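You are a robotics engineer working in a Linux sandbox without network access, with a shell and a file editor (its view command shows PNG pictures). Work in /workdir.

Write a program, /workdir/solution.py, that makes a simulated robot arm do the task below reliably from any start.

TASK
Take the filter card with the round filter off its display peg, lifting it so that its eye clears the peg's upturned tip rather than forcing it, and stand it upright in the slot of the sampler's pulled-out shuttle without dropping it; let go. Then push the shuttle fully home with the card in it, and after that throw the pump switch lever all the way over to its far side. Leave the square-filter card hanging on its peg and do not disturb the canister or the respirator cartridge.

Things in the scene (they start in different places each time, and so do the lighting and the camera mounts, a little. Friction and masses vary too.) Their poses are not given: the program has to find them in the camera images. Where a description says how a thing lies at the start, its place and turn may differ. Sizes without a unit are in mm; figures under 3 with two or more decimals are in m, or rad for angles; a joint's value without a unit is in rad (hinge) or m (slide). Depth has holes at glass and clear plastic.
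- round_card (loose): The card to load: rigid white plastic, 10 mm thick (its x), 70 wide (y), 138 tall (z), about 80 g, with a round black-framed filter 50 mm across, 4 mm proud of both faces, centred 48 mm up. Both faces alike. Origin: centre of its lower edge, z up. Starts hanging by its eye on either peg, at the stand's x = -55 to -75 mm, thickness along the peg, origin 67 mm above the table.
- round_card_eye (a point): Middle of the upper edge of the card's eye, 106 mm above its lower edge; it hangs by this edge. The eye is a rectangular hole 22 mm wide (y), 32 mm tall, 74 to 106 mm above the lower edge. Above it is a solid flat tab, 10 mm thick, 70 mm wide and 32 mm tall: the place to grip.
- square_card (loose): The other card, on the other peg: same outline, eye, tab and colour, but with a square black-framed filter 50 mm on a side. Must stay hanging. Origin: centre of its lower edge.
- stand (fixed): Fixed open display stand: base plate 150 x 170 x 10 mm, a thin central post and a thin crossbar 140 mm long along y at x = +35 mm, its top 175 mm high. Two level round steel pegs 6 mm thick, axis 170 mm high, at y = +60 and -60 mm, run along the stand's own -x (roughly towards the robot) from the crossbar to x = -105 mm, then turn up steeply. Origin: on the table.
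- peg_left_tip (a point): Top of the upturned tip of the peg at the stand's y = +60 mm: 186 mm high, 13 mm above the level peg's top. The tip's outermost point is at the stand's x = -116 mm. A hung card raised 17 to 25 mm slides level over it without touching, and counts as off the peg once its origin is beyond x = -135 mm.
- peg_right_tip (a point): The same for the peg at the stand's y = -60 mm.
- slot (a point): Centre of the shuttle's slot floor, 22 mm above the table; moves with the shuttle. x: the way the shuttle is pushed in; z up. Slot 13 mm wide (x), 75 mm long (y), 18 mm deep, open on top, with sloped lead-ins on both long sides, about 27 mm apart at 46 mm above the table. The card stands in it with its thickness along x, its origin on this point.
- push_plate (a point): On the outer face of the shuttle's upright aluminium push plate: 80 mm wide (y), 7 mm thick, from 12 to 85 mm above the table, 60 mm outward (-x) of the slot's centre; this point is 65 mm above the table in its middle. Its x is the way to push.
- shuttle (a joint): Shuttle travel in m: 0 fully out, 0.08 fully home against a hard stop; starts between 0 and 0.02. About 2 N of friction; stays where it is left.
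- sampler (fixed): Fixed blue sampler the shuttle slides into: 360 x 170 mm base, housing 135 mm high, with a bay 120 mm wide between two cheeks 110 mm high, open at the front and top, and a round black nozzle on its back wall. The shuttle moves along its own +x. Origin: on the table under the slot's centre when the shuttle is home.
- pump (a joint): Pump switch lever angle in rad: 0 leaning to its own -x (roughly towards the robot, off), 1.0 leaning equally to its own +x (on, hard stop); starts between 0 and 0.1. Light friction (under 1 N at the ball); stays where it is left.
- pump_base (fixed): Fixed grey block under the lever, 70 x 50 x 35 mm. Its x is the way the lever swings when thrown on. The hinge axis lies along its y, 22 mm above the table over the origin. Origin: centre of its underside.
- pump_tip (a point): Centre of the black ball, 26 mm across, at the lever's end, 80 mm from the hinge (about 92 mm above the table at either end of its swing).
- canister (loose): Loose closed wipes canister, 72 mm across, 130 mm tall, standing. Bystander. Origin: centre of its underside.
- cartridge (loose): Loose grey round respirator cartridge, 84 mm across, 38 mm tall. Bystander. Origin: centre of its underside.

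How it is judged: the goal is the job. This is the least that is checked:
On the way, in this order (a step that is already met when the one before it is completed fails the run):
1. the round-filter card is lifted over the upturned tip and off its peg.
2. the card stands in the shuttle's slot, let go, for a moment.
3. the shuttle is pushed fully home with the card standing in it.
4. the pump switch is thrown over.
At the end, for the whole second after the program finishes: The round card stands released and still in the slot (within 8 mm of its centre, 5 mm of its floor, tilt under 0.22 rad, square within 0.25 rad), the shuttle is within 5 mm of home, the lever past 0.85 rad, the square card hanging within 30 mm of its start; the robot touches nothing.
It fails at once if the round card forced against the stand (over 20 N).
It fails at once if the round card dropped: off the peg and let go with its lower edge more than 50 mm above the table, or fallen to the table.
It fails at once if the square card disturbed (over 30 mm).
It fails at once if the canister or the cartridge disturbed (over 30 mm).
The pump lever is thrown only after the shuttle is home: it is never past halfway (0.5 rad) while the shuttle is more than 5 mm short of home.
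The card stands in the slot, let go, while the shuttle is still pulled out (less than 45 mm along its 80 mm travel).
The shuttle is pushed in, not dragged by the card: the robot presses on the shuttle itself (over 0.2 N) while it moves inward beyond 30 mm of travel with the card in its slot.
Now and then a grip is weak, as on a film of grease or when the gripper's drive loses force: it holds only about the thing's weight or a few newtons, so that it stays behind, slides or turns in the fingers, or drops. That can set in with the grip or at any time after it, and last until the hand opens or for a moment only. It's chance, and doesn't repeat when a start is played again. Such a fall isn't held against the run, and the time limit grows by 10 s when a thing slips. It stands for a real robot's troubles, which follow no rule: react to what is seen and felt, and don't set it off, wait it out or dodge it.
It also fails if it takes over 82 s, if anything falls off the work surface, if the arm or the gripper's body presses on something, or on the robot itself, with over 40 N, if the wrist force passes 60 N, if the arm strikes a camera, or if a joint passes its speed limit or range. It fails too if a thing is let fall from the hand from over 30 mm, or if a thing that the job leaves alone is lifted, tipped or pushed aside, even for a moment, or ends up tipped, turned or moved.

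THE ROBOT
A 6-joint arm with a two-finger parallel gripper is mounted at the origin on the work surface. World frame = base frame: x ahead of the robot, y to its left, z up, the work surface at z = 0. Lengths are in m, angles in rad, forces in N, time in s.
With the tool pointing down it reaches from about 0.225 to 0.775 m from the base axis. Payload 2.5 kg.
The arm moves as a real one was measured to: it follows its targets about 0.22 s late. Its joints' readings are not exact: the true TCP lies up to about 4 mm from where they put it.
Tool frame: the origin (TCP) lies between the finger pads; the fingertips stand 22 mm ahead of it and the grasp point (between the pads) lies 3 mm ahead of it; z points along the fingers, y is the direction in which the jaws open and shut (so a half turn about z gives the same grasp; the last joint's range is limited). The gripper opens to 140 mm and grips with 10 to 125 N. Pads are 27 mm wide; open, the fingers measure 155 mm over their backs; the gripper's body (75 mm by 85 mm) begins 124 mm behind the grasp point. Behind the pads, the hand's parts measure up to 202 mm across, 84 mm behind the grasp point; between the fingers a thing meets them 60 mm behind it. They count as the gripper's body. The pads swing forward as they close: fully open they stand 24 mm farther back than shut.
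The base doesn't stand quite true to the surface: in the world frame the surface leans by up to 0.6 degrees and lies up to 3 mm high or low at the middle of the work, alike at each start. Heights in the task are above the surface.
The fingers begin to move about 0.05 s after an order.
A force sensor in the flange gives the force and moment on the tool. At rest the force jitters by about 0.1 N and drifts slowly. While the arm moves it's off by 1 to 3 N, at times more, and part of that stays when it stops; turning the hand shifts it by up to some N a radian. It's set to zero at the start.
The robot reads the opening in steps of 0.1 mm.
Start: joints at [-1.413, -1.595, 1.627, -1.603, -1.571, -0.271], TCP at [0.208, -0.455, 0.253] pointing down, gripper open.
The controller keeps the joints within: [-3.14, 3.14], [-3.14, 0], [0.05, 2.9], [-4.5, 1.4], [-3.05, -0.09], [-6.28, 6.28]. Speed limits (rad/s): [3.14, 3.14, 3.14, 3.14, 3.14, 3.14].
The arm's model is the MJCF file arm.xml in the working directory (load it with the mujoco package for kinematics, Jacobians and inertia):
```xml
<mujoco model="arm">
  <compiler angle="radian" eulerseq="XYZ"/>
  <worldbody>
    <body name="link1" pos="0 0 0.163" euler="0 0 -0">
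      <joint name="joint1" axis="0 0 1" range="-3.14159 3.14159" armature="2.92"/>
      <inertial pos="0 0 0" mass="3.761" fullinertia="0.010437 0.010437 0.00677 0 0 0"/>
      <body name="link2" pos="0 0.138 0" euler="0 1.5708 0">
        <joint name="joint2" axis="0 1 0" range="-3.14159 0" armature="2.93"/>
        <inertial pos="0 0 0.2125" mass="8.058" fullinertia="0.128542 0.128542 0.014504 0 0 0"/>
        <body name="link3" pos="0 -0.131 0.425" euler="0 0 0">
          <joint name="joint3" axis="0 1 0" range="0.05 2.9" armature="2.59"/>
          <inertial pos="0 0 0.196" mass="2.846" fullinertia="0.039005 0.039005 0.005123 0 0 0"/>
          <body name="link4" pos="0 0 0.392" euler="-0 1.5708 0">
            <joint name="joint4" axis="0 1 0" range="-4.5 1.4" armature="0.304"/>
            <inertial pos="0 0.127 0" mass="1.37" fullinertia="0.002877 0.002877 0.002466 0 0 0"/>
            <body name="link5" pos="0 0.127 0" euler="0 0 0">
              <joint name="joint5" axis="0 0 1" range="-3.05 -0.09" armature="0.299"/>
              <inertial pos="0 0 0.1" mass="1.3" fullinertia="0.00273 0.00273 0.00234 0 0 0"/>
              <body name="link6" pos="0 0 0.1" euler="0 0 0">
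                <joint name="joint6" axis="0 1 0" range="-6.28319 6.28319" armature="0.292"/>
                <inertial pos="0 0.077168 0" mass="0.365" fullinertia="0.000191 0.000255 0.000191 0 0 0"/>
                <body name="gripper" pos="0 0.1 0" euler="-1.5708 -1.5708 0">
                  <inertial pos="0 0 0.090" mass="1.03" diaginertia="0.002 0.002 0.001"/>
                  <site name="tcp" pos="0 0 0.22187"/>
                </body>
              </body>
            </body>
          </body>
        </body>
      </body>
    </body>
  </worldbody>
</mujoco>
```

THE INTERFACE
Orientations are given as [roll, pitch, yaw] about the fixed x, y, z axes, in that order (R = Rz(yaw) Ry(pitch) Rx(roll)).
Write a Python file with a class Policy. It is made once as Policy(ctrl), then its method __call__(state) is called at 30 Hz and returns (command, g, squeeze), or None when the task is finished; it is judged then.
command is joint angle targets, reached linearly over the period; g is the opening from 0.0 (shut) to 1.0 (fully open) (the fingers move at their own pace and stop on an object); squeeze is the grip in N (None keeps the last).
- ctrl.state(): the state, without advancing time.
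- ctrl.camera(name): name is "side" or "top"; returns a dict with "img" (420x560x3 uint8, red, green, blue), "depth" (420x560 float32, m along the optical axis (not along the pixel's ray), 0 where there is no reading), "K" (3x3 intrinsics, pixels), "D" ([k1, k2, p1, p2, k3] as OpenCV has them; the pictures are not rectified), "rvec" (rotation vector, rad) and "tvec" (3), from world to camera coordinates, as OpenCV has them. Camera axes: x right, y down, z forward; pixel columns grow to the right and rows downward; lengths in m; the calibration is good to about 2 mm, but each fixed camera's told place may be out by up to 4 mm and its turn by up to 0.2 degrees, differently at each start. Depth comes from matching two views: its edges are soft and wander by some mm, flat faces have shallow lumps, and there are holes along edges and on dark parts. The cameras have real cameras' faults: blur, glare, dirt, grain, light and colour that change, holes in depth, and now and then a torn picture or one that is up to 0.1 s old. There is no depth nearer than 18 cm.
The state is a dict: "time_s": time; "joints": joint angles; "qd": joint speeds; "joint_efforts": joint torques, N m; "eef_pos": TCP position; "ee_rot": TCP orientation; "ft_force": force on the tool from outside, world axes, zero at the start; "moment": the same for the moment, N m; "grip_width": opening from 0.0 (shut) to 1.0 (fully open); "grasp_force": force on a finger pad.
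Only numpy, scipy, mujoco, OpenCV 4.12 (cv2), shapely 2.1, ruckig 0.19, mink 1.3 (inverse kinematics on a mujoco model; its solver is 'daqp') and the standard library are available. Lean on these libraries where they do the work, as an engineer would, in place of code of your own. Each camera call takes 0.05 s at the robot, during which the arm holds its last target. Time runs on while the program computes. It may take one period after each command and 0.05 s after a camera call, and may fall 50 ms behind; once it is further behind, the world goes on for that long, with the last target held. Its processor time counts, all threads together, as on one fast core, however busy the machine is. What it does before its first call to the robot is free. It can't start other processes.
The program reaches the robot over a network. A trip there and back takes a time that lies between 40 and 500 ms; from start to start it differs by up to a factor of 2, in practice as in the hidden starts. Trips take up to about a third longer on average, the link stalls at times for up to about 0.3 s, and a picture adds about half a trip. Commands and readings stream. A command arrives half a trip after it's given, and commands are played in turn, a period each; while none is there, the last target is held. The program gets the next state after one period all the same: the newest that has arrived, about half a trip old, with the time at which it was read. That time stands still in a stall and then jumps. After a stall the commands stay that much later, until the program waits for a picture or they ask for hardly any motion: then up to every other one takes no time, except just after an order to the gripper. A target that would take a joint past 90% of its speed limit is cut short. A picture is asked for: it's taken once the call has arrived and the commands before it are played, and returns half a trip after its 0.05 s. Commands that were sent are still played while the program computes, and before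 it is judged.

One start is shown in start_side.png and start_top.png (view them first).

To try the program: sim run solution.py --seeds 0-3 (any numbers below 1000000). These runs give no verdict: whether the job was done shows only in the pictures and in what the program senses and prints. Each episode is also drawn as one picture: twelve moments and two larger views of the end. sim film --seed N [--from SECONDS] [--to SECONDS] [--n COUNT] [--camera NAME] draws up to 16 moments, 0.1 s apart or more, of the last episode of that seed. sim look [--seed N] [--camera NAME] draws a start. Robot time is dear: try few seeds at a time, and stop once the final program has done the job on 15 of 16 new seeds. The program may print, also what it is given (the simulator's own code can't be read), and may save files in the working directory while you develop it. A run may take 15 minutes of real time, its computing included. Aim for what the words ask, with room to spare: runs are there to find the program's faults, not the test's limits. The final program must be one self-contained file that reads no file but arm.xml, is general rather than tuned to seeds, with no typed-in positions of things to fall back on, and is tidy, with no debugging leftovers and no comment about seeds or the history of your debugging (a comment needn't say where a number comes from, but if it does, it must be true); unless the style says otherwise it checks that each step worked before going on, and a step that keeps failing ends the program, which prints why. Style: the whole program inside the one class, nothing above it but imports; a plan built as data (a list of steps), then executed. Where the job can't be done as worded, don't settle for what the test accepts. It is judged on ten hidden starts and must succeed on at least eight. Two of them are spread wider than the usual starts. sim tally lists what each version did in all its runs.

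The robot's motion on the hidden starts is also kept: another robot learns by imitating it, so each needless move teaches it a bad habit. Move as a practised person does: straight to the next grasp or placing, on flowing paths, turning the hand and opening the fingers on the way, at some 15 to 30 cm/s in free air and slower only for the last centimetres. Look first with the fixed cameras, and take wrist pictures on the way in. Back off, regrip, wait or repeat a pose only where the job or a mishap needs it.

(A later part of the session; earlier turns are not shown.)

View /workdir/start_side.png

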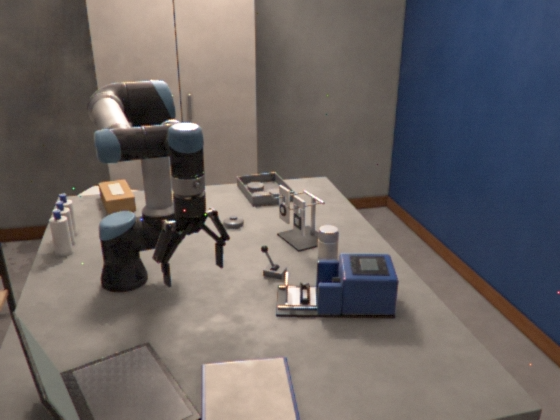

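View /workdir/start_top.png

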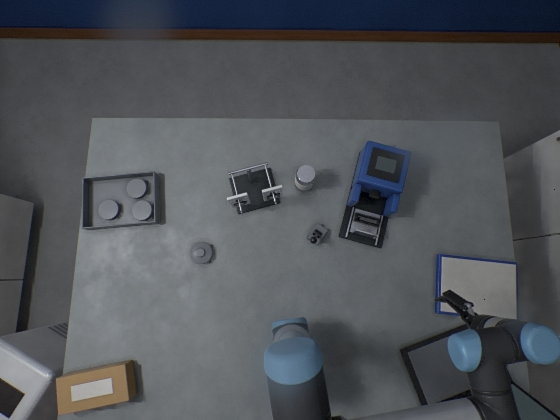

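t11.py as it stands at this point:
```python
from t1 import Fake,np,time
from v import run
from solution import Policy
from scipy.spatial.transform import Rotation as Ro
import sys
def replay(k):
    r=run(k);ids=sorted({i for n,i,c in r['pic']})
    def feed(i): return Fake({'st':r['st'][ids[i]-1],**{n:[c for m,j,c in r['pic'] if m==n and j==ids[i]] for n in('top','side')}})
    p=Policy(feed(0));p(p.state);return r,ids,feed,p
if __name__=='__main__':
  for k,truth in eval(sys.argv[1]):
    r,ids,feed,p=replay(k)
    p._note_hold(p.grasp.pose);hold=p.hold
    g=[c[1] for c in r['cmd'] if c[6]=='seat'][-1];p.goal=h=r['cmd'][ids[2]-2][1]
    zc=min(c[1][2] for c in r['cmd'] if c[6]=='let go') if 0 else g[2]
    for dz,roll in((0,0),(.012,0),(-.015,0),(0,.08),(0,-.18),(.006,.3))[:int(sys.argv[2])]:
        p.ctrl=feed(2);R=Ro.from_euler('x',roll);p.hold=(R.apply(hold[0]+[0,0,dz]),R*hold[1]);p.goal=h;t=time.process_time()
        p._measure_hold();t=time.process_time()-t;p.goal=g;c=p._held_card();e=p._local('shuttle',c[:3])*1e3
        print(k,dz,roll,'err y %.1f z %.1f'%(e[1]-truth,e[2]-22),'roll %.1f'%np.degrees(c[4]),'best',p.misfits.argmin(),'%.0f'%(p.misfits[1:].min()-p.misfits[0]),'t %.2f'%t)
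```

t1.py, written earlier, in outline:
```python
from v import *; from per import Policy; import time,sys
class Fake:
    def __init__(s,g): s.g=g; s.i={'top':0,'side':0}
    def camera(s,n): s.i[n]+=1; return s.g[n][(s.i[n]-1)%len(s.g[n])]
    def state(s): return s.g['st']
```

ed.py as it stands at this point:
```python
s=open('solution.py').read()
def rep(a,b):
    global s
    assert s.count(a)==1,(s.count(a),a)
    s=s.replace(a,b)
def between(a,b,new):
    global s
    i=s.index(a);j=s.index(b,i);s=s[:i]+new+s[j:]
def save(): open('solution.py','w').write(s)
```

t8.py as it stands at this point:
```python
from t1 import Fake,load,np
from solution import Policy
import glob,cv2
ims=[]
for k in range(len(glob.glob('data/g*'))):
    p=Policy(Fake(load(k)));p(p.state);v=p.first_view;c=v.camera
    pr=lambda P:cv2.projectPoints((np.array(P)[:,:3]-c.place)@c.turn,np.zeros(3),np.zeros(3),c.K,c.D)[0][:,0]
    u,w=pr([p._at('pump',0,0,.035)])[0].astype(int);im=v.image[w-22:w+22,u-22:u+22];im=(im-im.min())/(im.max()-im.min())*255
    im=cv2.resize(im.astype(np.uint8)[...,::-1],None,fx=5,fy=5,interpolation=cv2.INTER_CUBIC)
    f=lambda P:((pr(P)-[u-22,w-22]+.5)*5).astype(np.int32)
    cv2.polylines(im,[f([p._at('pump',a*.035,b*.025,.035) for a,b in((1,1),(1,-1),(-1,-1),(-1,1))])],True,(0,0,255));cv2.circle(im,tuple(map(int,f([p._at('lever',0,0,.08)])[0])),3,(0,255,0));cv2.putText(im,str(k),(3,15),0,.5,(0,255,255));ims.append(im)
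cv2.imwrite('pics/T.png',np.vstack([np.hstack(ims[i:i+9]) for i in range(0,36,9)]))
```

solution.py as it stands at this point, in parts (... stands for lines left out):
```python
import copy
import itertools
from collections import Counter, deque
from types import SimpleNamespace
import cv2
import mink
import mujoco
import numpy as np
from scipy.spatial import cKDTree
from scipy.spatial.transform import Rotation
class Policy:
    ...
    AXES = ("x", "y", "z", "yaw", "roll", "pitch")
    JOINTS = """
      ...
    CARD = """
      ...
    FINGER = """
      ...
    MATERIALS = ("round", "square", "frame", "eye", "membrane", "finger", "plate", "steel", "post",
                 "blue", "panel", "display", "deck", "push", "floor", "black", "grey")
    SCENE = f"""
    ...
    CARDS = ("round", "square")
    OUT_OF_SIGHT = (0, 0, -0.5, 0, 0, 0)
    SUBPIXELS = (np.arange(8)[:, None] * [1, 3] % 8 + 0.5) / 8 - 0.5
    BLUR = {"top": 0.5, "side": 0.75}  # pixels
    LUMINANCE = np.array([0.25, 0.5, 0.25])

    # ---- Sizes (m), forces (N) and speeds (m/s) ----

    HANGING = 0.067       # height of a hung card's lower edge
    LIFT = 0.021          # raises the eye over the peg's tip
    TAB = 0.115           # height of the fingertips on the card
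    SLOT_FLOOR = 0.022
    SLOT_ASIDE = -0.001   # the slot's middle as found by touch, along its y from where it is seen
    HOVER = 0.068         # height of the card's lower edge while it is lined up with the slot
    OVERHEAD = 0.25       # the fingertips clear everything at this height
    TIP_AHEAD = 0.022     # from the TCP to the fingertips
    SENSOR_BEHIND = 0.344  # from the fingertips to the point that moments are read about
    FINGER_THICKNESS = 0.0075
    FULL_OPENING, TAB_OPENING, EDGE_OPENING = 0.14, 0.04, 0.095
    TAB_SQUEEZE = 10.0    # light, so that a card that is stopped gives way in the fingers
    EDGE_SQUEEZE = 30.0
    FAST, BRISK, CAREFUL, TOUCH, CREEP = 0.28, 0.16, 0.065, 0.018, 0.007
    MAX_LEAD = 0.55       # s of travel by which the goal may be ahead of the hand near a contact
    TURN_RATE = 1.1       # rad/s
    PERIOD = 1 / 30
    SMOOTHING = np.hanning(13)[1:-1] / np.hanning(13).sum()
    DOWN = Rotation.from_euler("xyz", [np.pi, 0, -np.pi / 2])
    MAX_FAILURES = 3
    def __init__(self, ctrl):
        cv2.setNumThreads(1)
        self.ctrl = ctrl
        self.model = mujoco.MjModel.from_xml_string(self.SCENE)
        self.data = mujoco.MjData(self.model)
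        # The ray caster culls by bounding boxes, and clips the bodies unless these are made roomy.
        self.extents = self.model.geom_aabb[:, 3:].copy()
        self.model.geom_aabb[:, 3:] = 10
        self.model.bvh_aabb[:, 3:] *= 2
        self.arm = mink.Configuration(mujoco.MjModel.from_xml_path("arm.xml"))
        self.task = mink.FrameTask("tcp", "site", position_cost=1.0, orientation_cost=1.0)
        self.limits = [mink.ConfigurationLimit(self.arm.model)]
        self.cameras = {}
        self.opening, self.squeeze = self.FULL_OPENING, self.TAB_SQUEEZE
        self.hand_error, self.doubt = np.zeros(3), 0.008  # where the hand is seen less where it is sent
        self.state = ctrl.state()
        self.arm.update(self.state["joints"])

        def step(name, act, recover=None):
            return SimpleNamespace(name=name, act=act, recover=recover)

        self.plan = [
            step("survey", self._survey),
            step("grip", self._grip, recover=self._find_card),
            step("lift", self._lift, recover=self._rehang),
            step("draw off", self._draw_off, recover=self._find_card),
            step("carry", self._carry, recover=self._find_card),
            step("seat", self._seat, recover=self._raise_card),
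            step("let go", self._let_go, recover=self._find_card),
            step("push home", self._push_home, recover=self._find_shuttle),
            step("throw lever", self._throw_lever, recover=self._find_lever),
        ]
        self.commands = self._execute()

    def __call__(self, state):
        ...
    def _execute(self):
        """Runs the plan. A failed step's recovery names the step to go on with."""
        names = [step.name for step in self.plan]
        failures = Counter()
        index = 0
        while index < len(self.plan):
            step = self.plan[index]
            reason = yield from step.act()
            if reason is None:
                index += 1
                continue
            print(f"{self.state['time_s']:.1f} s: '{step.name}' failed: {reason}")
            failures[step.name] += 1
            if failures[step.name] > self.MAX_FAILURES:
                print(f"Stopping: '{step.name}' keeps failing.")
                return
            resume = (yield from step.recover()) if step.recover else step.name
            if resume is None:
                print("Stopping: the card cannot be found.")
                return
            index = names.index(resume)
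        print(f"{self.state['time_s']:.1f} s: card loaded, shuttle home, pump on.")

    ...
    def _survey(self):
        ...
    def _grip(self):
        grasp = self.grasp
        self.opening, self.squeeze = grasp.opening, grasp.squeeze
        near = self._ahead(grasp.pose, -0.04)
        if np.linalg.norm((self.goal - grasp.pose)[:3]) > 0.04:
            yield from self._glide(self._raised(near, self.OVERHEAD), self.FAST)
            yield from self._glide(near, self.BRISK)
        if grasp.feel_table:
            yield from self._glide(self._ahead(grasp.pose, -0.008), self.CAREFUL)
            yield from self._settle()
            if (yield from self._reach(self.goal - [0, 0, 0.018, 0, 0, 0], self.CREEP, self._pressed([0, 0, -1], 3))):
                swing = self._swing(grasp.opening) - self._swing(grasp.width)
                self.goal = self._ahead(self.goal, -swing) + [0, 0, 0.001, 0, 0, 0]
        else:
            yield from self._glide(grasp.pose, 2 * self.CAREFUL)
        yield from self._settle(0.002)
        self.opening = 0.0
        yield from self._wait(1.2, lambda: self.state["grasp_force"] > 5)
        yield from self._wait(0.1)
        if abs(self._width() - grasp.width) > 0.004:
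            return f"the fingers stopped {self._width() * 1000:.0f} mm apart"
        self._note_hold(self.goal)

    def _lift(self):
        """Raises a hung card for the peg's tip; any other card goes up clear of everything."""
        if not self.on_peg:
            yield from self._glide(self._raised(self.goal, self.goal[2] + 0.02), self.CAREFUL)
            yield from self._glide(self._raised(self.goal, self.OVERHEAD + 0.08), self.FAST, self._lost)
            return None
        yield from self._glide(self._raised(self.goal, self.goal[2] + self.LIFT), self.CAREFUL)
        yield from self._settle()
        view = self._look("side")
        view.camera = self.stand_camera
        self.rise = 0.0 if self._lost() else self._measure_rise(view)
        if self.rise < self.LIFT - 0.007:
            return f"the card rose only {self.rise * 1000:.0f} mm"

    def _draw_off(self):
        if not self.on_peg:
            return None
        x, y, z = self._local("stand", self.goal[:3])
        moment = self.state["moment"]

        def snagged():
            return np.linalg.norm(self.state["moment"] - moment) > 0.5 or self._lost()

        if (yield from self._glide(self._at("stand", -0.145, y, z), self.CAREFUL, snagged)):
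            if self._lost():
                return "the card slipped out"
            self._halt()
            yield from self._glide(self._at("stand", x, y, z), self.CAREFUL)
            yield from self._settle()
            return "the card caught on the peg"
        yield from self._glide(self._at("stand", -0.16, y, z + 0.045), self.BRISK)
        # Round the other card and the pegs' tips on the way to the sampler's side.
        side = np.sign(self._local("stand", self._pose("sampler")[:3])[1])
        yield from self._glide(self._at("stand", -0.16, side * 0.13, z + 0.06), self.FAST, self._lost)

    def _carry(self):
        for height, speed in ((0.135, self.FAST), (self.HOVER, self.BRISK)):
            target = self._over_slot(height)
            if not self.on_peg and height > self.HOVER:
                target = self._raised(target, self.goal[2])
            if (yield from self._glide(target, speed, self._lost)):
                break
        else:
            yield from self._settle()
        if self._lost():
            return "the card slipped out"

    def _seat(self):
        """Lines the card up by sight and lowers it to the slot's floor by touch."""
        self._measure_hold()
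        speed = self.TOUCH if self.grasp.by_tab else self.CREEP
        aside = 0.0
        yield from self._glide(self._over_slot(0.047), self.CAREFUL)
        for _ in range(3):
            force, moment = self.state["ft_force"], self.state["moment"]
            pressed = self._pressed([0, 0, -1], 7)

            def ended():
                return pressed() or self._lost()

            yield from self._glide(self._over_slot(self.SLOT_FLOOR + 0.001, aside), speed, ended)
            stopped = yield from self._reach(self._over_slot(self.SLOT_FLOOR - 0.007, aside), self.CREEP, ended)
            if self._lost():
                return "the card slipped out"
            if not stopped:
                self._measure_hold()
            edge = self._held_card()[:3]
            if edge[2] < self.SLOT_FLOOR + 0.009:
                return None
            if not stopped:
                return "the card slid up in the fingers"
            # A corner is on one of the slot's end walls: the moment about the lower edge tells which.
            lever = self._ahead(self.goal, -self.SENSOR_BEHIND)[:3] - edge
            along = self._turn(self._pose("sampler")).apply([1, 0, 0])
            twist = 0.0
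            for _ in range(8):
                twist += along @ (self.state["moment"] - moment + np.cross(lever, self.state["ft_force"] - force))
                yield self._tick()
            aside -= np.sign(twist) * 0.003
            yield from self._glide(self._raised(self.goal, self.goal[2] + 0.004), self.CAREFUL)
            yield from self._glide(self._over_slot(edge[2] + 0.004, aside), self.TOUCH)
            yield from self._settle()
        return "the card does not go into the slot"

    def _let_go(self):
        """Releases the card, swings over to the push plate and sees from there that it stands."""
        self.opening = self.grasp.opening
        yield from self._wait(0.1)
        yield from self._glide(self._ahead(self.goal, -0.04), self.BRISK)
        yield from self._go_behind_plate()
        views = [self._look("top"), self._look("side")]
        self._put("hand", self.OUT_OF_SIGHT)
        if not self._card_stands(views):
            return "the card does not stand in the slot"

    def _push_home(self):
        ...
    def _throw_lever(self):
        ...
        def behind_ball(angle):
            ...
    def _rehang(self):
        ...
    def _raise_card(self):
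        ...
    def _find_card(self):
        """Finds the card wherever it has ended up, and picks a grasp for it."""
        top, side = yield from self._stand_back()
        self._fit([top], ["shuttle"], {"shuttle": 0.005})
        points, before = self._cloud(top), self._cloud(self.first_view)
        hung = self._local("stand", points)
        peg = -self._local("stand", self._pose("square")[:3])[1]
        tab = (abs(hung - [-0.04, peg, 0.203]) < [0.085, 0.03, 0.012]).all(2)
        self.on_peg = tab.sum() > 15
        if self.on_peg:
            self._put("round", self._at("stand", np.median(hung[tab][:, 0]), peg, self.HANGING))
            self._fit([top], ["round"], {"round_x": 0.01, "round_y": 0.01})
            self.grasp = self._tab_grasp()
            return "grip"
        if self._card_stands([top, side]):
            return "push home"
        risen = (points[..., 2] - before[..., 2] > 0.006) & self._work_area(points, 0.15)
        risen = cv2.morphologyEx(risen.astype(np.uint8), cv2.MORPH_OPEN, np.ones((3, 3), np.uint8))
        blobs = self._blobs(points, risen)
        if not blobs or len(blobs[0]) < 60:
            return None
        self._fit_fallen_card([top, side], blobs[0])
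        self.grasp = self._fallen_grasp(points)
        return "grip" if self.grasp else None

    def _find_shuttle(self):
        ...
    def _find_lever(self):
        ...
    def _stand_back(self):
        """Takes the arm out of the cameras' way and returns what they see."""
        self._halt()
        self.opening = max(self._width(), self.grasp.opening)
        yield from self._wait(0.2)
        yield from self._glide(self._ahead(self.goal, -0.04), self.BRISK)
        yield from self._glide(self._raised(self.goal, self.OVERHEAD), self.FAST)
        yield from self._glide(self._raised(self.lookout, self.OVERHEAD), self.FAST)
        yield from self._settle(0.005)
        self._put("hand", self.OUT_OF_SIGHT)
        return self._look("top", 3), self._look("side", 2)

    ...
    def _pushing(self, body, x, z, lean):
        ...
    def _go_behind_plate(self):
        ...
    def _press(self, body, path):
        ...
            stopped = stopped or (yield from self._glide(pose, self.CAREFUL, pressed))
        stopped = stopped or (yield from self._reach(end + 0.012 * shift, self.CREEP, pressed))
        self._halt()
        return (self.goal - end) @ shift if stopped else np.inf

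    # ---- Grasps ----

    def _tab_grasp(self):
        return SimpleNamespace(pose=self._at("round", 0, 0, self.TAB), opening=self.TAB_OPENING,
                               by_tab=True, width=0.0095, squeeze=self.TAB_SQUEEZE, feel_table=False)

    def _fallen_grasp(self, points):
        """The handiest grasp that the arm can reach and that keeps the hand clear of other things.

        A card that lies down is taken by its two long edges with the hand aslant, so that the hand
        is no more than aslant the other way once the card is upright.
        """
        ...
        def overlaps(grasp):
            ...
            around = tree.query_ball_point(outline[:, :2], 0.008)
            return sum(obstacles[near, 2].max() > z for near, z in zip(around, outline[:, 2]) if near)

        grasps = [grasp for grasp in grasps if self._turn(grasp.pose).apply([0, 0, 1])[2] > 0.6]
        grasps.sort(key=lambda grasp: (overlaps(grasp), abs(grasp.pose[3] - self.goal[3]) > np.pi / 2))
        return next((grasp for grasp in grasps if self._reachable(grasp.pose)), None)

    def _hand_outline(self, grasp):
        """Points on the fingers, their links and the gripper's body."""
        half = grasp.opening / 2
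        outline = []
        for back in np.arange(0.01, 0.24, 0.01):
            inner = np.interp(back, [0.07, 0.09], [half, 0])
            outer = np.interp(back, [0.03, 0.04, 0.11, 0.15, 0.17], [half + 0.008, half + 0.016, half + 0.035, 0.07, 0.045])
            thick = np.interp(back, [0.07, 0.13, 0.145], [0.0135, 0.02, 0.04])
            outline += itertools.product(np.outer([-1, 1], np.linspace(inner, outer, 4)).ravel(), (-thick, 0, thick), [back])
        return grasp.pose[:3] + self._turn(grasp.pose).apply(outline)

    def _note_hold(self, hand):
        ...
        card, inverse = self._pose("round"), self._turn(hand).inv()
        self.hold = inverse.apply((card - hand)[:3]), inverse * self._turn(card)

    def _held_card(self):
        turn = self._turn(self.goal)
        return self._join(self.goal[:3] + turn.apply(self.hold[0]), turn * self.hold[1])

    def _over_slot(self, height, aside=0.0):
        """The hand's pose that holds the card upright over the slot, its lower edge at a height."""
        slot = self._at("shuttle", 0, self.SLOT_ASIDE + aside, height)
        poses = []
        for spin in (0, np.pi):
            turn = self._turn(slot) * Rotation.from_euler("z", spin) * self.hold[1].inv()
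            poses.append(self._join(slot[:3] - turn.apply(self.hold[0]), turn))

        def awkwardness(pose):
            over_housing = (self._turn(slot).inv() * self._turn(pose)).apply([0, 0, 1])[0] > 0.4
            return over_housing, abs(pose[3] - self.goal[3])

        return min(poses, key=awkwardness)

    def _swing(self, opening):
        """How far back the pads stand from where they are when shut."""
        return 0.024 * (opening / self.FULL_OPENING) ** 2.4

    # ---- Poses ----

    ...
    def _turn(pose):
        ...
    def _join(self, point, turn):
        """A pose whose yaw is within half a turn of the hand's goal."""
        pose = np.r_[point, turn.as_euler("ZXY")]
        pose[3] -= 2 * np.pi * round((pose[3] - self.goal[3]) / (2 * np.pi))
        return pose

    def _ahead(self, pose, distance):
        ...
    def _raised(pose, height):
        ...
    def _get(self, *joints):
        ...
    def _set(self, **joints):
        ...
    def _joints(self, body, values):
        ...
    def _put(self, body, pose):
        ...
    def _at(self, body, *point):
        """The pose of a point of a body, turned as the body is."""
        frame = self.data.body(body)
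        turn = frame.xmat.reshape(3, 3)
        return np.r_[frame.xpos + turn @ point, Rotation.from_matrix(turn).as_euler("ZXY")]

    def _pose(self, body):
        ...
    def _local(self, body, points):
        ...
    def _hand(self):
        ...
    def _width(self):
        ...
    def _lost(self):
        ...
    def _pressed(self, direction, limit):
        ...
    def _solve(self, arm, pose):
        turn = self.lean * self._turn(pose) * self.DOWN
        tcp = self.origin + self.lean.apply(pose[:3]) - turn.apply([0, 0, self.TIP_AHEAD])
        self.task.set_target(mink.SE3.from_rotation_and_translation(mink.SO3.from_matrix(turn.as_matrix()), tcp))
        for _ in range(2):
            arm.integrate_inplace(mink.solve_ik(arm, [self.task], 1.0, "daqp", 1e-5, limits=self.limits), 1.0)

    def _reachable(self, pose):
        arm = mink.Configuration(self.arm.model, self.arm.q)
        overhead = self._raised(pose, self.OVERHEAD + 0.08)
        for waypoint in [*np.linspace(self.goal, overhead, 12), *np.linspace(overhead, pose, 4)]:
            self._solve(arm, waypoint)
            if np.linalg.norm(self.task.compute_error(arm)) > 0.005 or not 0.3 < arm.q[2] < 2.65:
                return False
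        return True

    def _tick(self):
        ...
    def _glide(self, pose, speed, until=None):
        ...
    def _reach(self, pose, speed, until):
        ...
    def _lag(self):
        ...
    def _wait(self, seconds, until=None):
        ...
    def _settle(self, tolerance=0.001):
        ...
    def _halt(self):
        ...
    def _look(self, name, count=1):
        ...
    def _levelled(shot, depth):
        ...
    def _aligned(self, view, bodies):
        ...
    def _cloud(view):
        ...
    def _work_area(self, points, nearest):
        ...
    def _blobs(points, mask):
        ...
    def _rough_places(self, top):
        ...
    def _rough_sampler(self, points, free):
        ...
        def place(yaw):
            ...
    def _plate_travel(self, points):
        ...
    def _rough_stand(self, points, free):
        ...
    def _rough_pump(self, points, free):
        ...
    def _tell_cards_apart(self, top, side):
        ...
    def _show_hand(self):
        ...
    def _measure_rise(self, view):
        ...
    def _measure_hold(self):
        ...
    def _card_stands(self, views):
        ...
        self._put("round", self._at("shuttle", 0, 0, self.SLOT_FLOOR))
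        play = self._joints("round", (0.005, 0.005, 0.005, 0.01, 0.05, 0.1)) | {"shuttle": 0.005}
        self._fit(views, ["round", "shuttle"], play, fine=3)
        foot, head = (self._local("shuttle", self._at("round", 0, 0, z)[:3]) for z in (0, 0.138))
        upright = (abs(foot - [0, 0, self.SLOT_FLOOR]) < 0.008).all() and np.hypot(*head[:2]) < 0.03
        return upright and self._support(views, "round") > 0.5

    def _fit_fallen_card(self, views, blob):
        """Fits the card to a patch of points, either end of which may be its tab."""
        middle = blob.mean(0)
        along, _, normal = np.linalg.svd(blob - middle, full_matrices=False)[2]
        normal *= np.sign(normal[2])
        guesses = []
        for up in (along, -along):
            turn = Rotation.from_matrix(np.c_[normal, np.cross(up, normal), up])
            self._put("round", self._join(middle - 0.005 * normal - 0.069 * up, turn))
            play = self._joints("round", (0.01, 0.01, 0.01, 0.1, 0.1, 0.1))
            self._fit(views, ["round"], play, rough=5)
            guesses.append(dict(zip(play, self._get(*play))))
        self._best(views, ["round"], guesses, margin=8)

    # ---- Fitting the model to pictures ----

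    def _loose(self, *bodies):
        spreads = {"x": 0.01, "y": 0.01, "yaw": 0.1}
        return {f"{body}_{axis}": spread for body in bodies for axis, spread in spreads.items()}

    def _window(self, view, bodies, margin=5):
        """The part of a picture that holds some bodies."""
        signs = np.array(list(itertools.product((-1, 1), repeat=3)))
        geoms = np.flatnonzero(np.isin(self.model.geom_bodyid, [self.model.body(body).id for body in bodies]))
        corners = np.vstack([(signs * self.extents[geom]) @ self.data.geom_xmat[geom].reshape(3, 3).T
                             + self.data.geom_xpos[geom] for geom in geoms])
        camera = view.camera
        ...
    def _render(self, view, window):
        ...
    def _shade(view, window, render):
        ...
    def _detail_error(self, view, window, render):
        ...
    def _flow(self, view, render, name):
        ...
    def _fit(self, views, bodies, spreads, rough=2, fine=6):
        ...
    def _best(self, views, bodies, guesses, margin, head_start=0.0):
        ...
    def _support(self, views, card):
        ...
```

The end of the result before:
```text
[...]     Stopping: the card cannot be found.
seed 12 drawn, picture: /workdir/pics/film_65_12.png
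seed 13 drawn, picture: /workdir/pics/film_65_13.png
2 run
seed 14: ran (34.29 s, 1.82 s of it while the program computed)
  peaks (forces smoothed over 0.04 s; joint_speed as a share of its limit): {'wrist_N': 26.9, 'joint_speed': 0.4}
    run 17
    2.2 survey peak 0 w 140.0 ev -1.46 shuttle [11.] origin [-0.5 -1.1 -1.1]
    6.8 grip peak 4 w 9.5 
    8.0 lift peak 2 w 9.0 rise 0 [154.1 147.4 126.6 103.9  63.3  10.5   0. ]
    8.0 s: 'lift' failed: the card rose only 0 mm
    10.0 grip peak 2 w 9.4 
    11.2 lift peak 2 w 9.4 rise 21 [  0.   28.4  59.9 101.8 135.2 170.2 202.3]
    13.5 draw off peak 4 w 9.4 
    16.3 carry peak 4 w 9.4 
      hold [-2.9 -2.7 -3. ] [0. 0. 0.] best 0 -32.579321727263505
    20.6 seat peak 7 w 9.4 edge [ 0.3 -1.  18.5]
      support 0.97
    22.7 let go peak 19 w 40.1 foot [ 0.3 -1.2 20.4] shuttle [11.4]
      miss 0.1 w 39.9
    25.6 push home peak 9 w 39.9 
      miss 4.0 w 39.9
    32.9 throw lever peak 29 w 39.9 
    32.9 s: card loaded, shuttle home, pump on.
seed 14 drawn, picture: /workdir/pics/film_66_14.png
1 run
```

```bash
cd /workdir; cat > t12.py <<'E'
from t11 import *
import cv2
from t1 import show
rows=[]
for k,gi in eval(sys.argv[1]):
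    r,ids,feed,p=replay(k);p.ctrl=feed(gi);p.state=p.ctrl.state();p.arm.update(p.state['joints']);p.goal=r['cmd'][ids[gi]-2][1]
    def sb():
        return p._look('top',3),p._look('side',2)
        yield
    p._stand_back=sb
    orig=p._reachable
    def rr(pose):
        o=orig(pose);print('  try',pose[:3]*1e3,np.degrees(pose[3:]),o);return o
    p._reachable=rr;t=time.process_time()
    try: next(p._find_card())
    except StopIteration as e: print(k,e.value,time.process_time()-t)
    c=p._pose('round');print('card',c[:3]*1e3,np.degrees(c[3:]))
    row=[]
    for v in (p._look('top',3),p._look('side',2)):
        w=p._window(v,['round'],30);m=p._shade(v,w,p._render(v,w))
        for a in(v.image[w],m):
            c=np.zeros((100,110,3),np.uint8);a=np.clip(a,0,255)[:100,:110];c[:a.shape[0],:a.shape[1]]=a[...,::-1];row.append(c)
    rows.append(np.hstack(row))
cv2.imwrite('pics/T.png',cv2.resize(np.vstack(rows),None,fx=4,fy=4,interpolation=cv2.INTER_CUBIC))
E
OPENBLAS_NUM_THREADS=1 python t12.py "[(15,2),(16,2)]"
```

View /workdir/pics/T.png

```text
15 None 0.431991298
card [475.43  -7.2   30.11] [-136.2   -89.73 -134.66]
  try [637.86 -17.5    4.36] [37.85 27.29 -1.03] False
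  try [637.86 -17.5    4.36] [-142.15  -27.29    1.03] False
  try [622.69   2.37   4.5 ] [37.85 27.29 -1.03] False
  try [622.69   2.37   4.5 ] [-142.15  -27.29    1.03] False
  try [653.04 -37.36   4.21] [37.85 27.29 -1.03] False
  try [653.04 -37.36   4.21] [-142.15  -27.29    1.03] False
  try [622.01   3.23   5.29] [38.28 44.48 -1.29] False
  try [622.01   3.23   5.29] [-141.72  -44.48    1.29] False
  try [637.18 -16.63   5.15] [38.28 44.48 -1.29] False
  try [637.18 -16.63   5.15] [-141.72  -44.48    1.29] False
  try [652.36 -36.5    5.01] [38.28 44.48 -1.29] False
  try [652.36 -36.5    5.01] [-141.72  -44.48    1.29] False
16 None 0.6808749459999999
card [584.44  52.32   8.9 ] [127.38  -0.92 -90.32]
```

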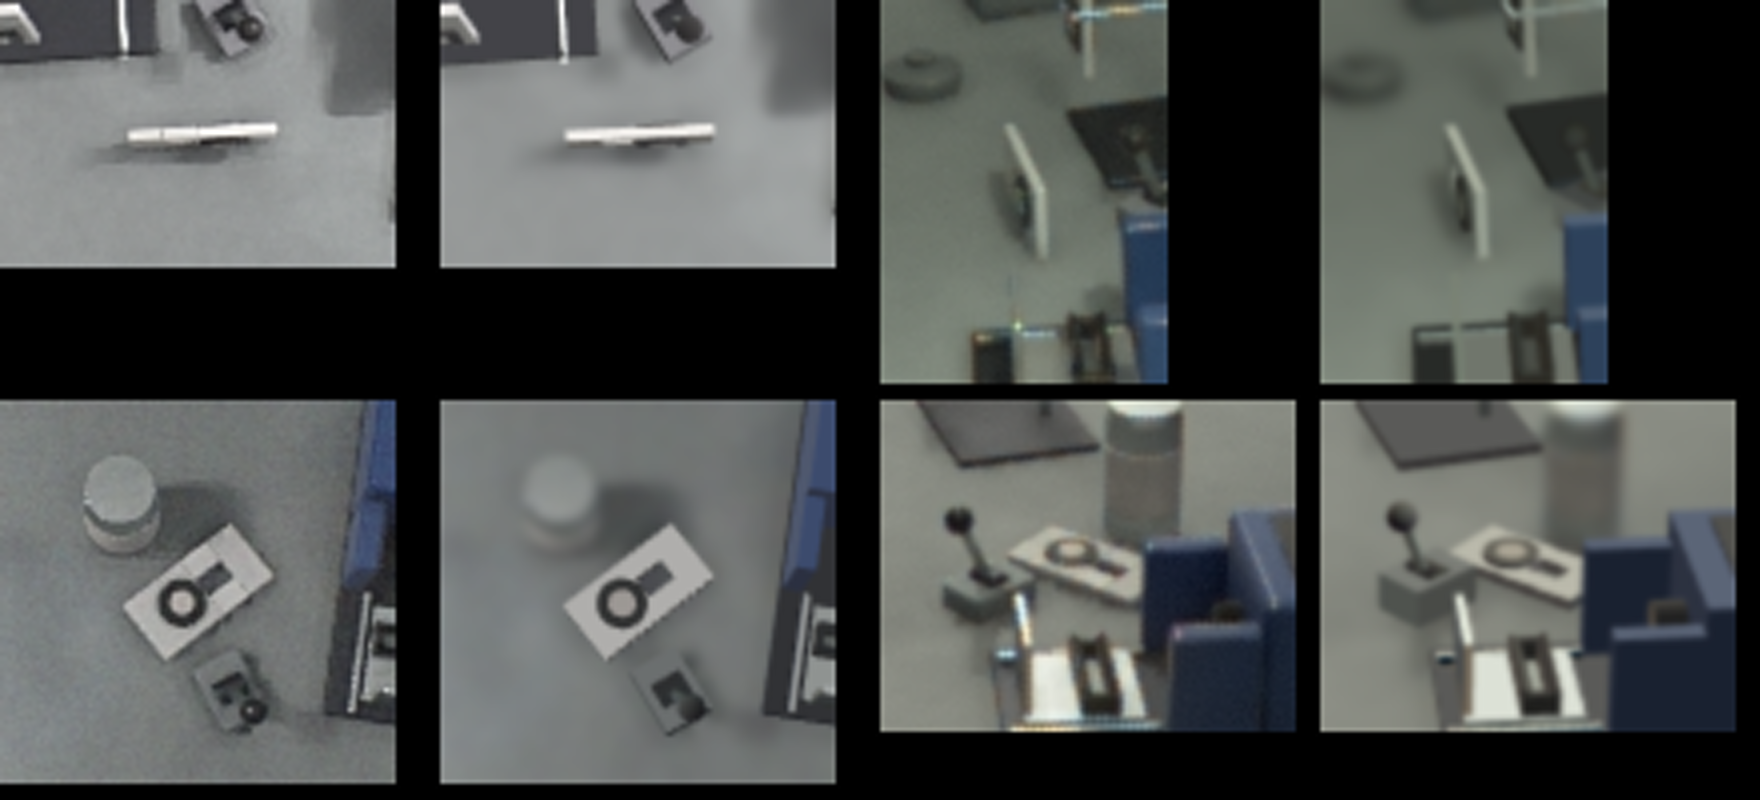

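```bash
cd /workdir; python - <<'E'
from ed import *
between("    def _tab_grasp","    def _hand_outline",'''    def _tab_grasp(self, slant=0.0, spin=0.0):
        """The pads on the tab's faces, the hand slanted in the card's plane."""
        turn = self._turn(self._pose("round")) * Rotation.from_euler("XZ", [slant, spin])
        pose = self._ahead(self._join(self._at("round", 0, 0, 0.122)[:3], turn), 0.007)
        return SimpleNamespace(pose=pose, by_tab=True, opening=self.TAB_OPENING, width=0.0095,
                               squeeze=self.LIGHT, feel_table=False, facing=0.0)

    def _edge_grasp(self, slant, spin, height):
        """The pads on the card's long edges, the hand slanted out of its plane."""
        turn = self._turn(self._pose("round")) * Rotation.from_euler("YZ", [slant, spin + np.pi / 2])
        pose = self._ahead(self._join(self._at("round", 0, 0, height)[:3], turn), self._swing(0.07))
        low = pose[2] < 0.02
        return SimpleNamespace(pose=pose if low else self._ahead(pose, 0.01), by_tab=False, opening=self.EDGE_OPENING,
                               width=0.0695, squeeze=self.FIRM, feel_table=low, facing=0.0)

    def _choose_grasp(self, points):
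        """Picks a grasp for a fallen card that keeps the hand clear of other things; False if there is none.

        A card that lies down is taken with the hand aslant, so that the hand is no more than aslant
        the other way once the card is upright. The arm has to reach both poses.
        """
        on_card = (abs(self._local("round", points) - [0, 0, 0.069]) < [0.02, 0.045, 0.079]).all(2)
        obstacles = points[(points[..., 2] > 0.02) & ~on_card & self._work_area(points, 0.1)]
        tree = cKDTree(obstacles[:, :2])
        grasps = []
        for slant, spin in itertools.product((0, 0.8, -0.8, 1.1, -1.1, 1.35, -1.35), (0, np.pi)):
            grasps.append(self._tab_grasp(slant, spin))
            grasps += [self._edge_grasp(slant, spin, height) for height in (0.115, 0.09)]

        def overlaps(grasp):
            outline = self._hand_outline(grasp)
            around = tree.query_ball_point(outline[:, :2], 0.008)
            return sum(obstacles[near, 2].max() > z for near, z in zip(around, outline[:, 2]) if near)

        def effort(facing):
            self.grasp.facing = facing
            pose = self._over_slot(self.HOVER)
            wrist = self._ahead(pose, -self.SENSOR_BEHIND)
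            return 20 * abs(np.hypot(*wrist[:2]) - 0.45) + abs(pose[3] - self._get("sampler_yaw")[0])

        grasps = [grasp for grasp in grasps if self._turn(grasp.pose).apply([0, 0, 1])[2] > 0.6]
        grasps = [(overlaps(grasp), abs(grasp.pose[3] - self.goal[3]) > np.pi / 2, grasp) for grasp in grasps]
        for count, _, self.grasp in sorted(grasps, key=lambda entry: entry[:2]):
            if count > 3:
                break
            self._note_hold(self.grasp.pose)
            self.grasp.facing = min((0.0, np.pi), key=effort)
            self.grasp.squeeze = self.FIRM
            above = self._raised(self.grasp.pose, self.OVERHEAD + 0.02)
            if self._reachable([above, self.grasp.pose, above, self._over_slot(0.21), self._over_slot(self.SLOT_FLOOR)]):
                return True
        return False

''')
between("    def _over_slot","    def _swing",'''    def _over_slot(self, height, aside=0.0):
        """The hand's pose that holds the card upright over the slot, its lower edge at a height."""
        slot = self._at("shuttle", 0, self.SLOT_ASIDE + aside, height)
        turn = self._turn(slot) * Rotation.from_euler("z", self.grasp.facing) * self.hold[1].inv()
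        return self._join(slot[:3] - turn.apply(self.hold[0]), turn)

''')
between("    def _reachable","    def _tick",'''    def _reachable(self, poses):
        """Whether the arm can pass through some poses with its elbow neither straight nor folded."""
        arm = mink.Configuration(self.arm.model, self.arm.q)
        for start, end in itertools.pairwise([self.goal, *poses]):
            for pose in np.linspace(start, end, 10)[1:]:
                self._solve(arm, pose)
                if np.linalg.norm(self.task.compute_error(arm)) > 0.005 or not 0.3 < arm.q[2] < 2.65:
                    return False
        return True

''')
between("    def _fit_fallen_card","    # ---- Fitting",'''    def _fit_fallen_card(self, views, blob):
        """Fits the card to a patch of points: it may lie in their plane or stand on an edge."""
        middle = blob.mean(0)
        along, _, normal = np.linalg.svd(blob - middle, full_matrices=False)[2]
        middle -= 0.005 * normal * np.sign(normal[2])
        starts = [(middle, normal, along), (middle, normal, -along)]
        ridge = blob[blob[:, 2] > np.percentile(blob[:, 2], 95) - 0.01]
        crest, vertical = ridge.mean(0), np.array([0.0, 0.0, 1.0])
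        level = np.r_[np.linalg.svd((ridge - crest)[:, :2], full_matrices=False)[2][0], 0]
        if crest[2] > 0.1:
            starts.append((crest - 0.069 * vertical, np.cross(level, vertical), vertical))
        elif crest[2] > 0.05:
            starts += [(crest - 0.035 * vertical, np.cross(level, vertical), up) for up in (level, -level)]
        play, guesses = self._joints("round", (0.01, 0.01, 0.01, 0.1, 0.1, 0.1)), []
        for centre, face, up in starts:
            turn = Rotation.from_matrix(np.c_[face, np.cross(up, face), up])
            self._put("round", self._join(centre - 0.069 * up, turn))
            self._fit(views, ["round"], play, rough=5)
            guesses.append(dict(zip(play, self._get(*play))))
        self._best(views, ["round"], guesses, margin=12)

''')
rep('''        self.grasp = self._fallen_grasp(points)
        return "grip" if self.grasp else None''','''        return "grip" if self._choose_grasp(points) else None''')
rep("the card cannot be found.","the card cannot be found or reached.")
rep('''    TAB_SQUEEZE = 10.0    # light, so that a card that is stopped gives way in the fingers
    EDGE_SQUEEZE = 30.0
''','''    LIGHT = 10.0          # grip in which a card that is stopped gives way
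    FIRM = 30.0           # grip for a card that has to be turned upright
''')
rep("self.FULL_OPENING, self.TAB_SQUEEZE","self.FULL_OPENING, self.LIGHT")
rep("self.TOUCH if self.grasp.by_tab else","self.TOUCH if self.squeeze == self.LIGHT else")
rep("    TAB = 0.115           # height of the fingertips on the card\n","")
rep("self.OVERHEAD + 0.08), self.FAST, self._lost)","self.OVERHEAD + 0.02), self.FAST, self._lost)")
rep("[0, 0, 0.018, 0, 0, 0]","[0, 0, 0.024, 0, 0, 0]")
between("        for height, speed in ((0.135","        if self._lost():",'''        yield from self._glide(self._over_slot(0.135 if self.on_peg else 0.21), self.FAST, self._lost)
        if not (yield from self._glide(self._over_slot(self.HOVER), self.BRISK, self._lost)):
            yield from self._settle()
''')
rep('''        yield from self._glide(self._ahead(self.goal, -0.04), self.BRISK)
        yield from self._go_behind_plate()
''','''        yield from self._glide(self._ahead(self.goal, -0.04), self.BRISK)
        if not self.on_peg:  # the hand may be aslant, and needs room to turn
            yield from self._glide(self._raised(self.goal, 0.21), self.BRISK)
        yield from self._go_behind_plate()
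''')
save()
s=open('inject.txt').read().replace("_fallen_grasp","_choose_grasp").replace("g and (g.pose[:3]*1e3, np.degrees(g.pose[3:]), g.by_tab, g.feel_table)","g and (s.grasp.pose[:3]*1e3, np.degrees(s.grasp.pose[3:]), s.grasp.by_tab, np.degrees(s._over_slot(.05)[3:]))");open('inject.txt','w').write(s)
s=open('t12.py').read().replace("pose[:3]*1e3,np.degrees(pose[3:])","pose[1][:3]*1e3,np.degrees(pose[1][3:]),np.degrees(pose[-1][3:])");open('t12.py','w').write(s)
E
OPENBLAS_NUM_THREADS=1 python t12.py "[(15,2),(16,2)]"
```

```text
  try [478.66 110.55  22.12] [ -1.72 -28.62   0.07] [-11.12  63.03  -0.  ] True
15 grip 0.669004905
card [475.04  -7.99  31.78] [176.19 -88.35 177.94]
  try [637.86 -17.5    4.36] [37.85 27.29 -1.03] [ 80.33 -63.03  -0.  ] True
16 grip 0.6759918599999999
card [584.44  52.32   8.9 ] [-52.62   0.92  90.32]
/workdir/solution.py:402: UserWarning: Gimbal lock detected. Setting third angle to zero since it is not possible to uniquely determine all angles.
  self._fit_fallen_card([top, side], blobs[0])
```

```bash
cd /workdir; python -c "
import scipy;print(scipy.__version__)
from scipy.spatial.transform import Rotation as R;print(R.identity().as_euler('ZXY',suppress_warnings=True))" && sed -i 's/turn.as_euler("ZXY")\]/turn.as_euler("ZXY", suppress_warnings=True)]/; s/Rotation.from_matrix(turn).as_euler("ZXY")/Rotation.from_matrix(turn).as_euler("ZXY", suppress_warnings=True)/' solution.py; . ./inj.sh; inj carry 0.6 0.3 12-13
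```

```text
1.16.1
seed 12: ran (39.05 s, 2.15 s of it while the program computed)
  peaks (forces smoothed over 0.04 s; joint_speed as a share of its limit): {'wrist_N': 27.52, 'joint_speed': 0.4}
    run 18
    1.7 survey peak 0 w 140.0 ev -0.76 shuttle [17.2] origin [-3.   0.6 -1.6]
    5.7 grip peak 3 w 9.5 
    6.8 lift peak 2 w 9.5 rise 21 [  0.   28.5  56.2  79.  102.1 126.4 143.5]
    8.8 draw off peak 3 w 9.5 
    9.9 carry peak 3 w 2.3 
    9.9 s: 'carry' failed: the card slipped out
      card [469.5 -66.1  -3.8] [-5.   0.7 -0.1] [1194.1 1121.2 1119.6] grasp (array([469.2, -67.5, 111.2]), array([-5. ,  0.7, -0.1]), True, array([-11.1,   0. ,   0. ]))
    17.7 grip peak 4 w 8.7 
    18.5 lift peak 5 w 8.7 
    18.5 draw off peak 0 w 8.7 
    20.7 carry peak 4 w 8.7 
      hold [-1.8 -5.   3.4] [-0.  -3.6  0. ] best 0 -50.903921984800945
    26.0 seat peak 10 w 8.7 edge [ 0.2 -1.1 23.7]
      support 0.87
    28.1 let go peak 17 w 40.1 foot [ 0.6  3.2 19.5] shuttle [17.6]
      miss 1.6 w 39.9
    31.3 push home peak 14 w 39.9 
      miss 3.3 w 39.9
    37.7 throw lever peak 30 w 39.9 
    37.7 s: card loaded, shuttle home, pump on.
seed 13: ran (49.51 s, 2.0 s of it while the program computed)
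  peaks (forces smoothed over 0.04 s; joint_speed as a share of its limit): {'wrist_N': 29.8, 'joint_speed': 0.46}
    run 19
    1.8 survey peak 0 w 140.0 ev 0.57 shuttle [1.6] origin [-2.5 -1.1  2.6]
    6.2 grip peak 4 w 9.4 
    7.3 lift peak 4 w 9.4 rise 21 [ 0.  11.3 29.2 43.1 61.  82.2 94.2]
    9.3 draw off peak 3 w 9.4 
    10.4 carry peak 5 w 1.3 
    10.4 s: 'carry' failed: the card slipped out
      card [612.8  71.    8.6] [108.1  -0.4 -90.4] [2764.9 2465.5] grasp (array([648. , -36.3,   3.8]), array([18.3, 27.4, -0.4]), False, array([ 80.3, -63. ,  -0. ]))
    23.6 grip peak 25 w 68.2 
    24.8 lift peak 4 w 68.2 
    24.8 draw off peak 0 w 68.2 
    28.4 carry peak 4 w 68.2 
      hold [-1.6  1.3  0.4] [0. 0. 0.] best 0 -145.86429590865646
    33.9 seat peak 5 w 68.2 edge [ 0.2 -0.9 22.5]
      support 0.91
    37.7 let go peak 9 w 40.1 foot [ 1.4 -2.4 22.4] shuttle [1.5]
      miss 1.1 w 39.9
    41.5 push home peak 12 w 39.9 
      miss 2.9 w 39.9
    48.1 throw lever peak 31 w 39.9 
    48.1 s: card loaded, shuttle home, pump on.
seed 12 drawn, picture: /workdir/pics/film_68_12.png
seed 13 drawn, picture: /workdir/pics/film_68_13.png
2 run
Traceback (most recent call last):
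  File "<string>", line 3, in <module>
    from scipy.spatial.transform import Rotation as R;print(R.identity().as_euler('ZXY',suppress_warnings=True))
                                                            ~~~~~~~~~~~~~~~~~~~~~^^^^^^^^^^^^^^^^^^^^^^^^^^^^^^
  File "scipy/spatial/transform/_rotation.pyx", line 2086, in scipy.spatial.transform._rotation.Rotation.as_euler
TypeError: as_euler() got an unexpected keyword argument 'suppress_warnings'
```

View /workdir/pics/film_68_13.png

```bash
cd /workdir; grep -c suppress solution.py; OPENBLAS_NUM_THREADS=1 python t12.py "[(18,2),(19,2)]"
```

View /workdir/pics/T.png

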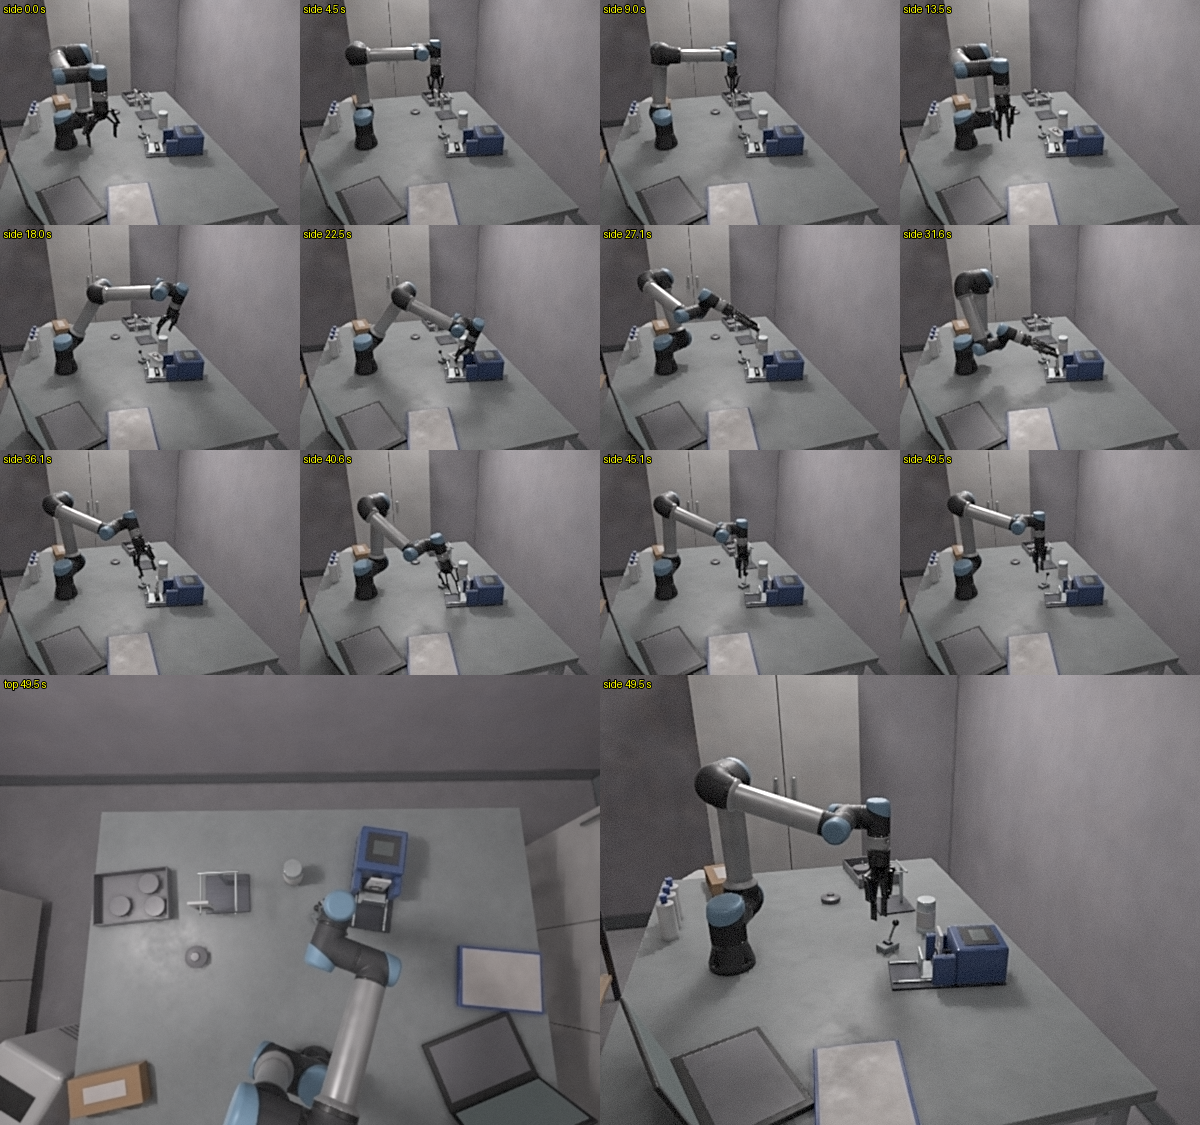

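```text
0
  try [469.16 -67.47 111.15] [-4.99  0.67 -0.12] [-11.12   0.     0.  ] True
18 grip 0.6064327030000001
card [469.52 -66.15  -3.84] [-4.99  0.67 -0.12]
  try [647.99 -36.32   3.78] [18.33 27.36 -0.4 ] [ 80.33 -63.03  -0.  ] True
19 grip 0.61036074
card [612.79  70.96   8.59] [108.15  -0.35 -90.38]
```

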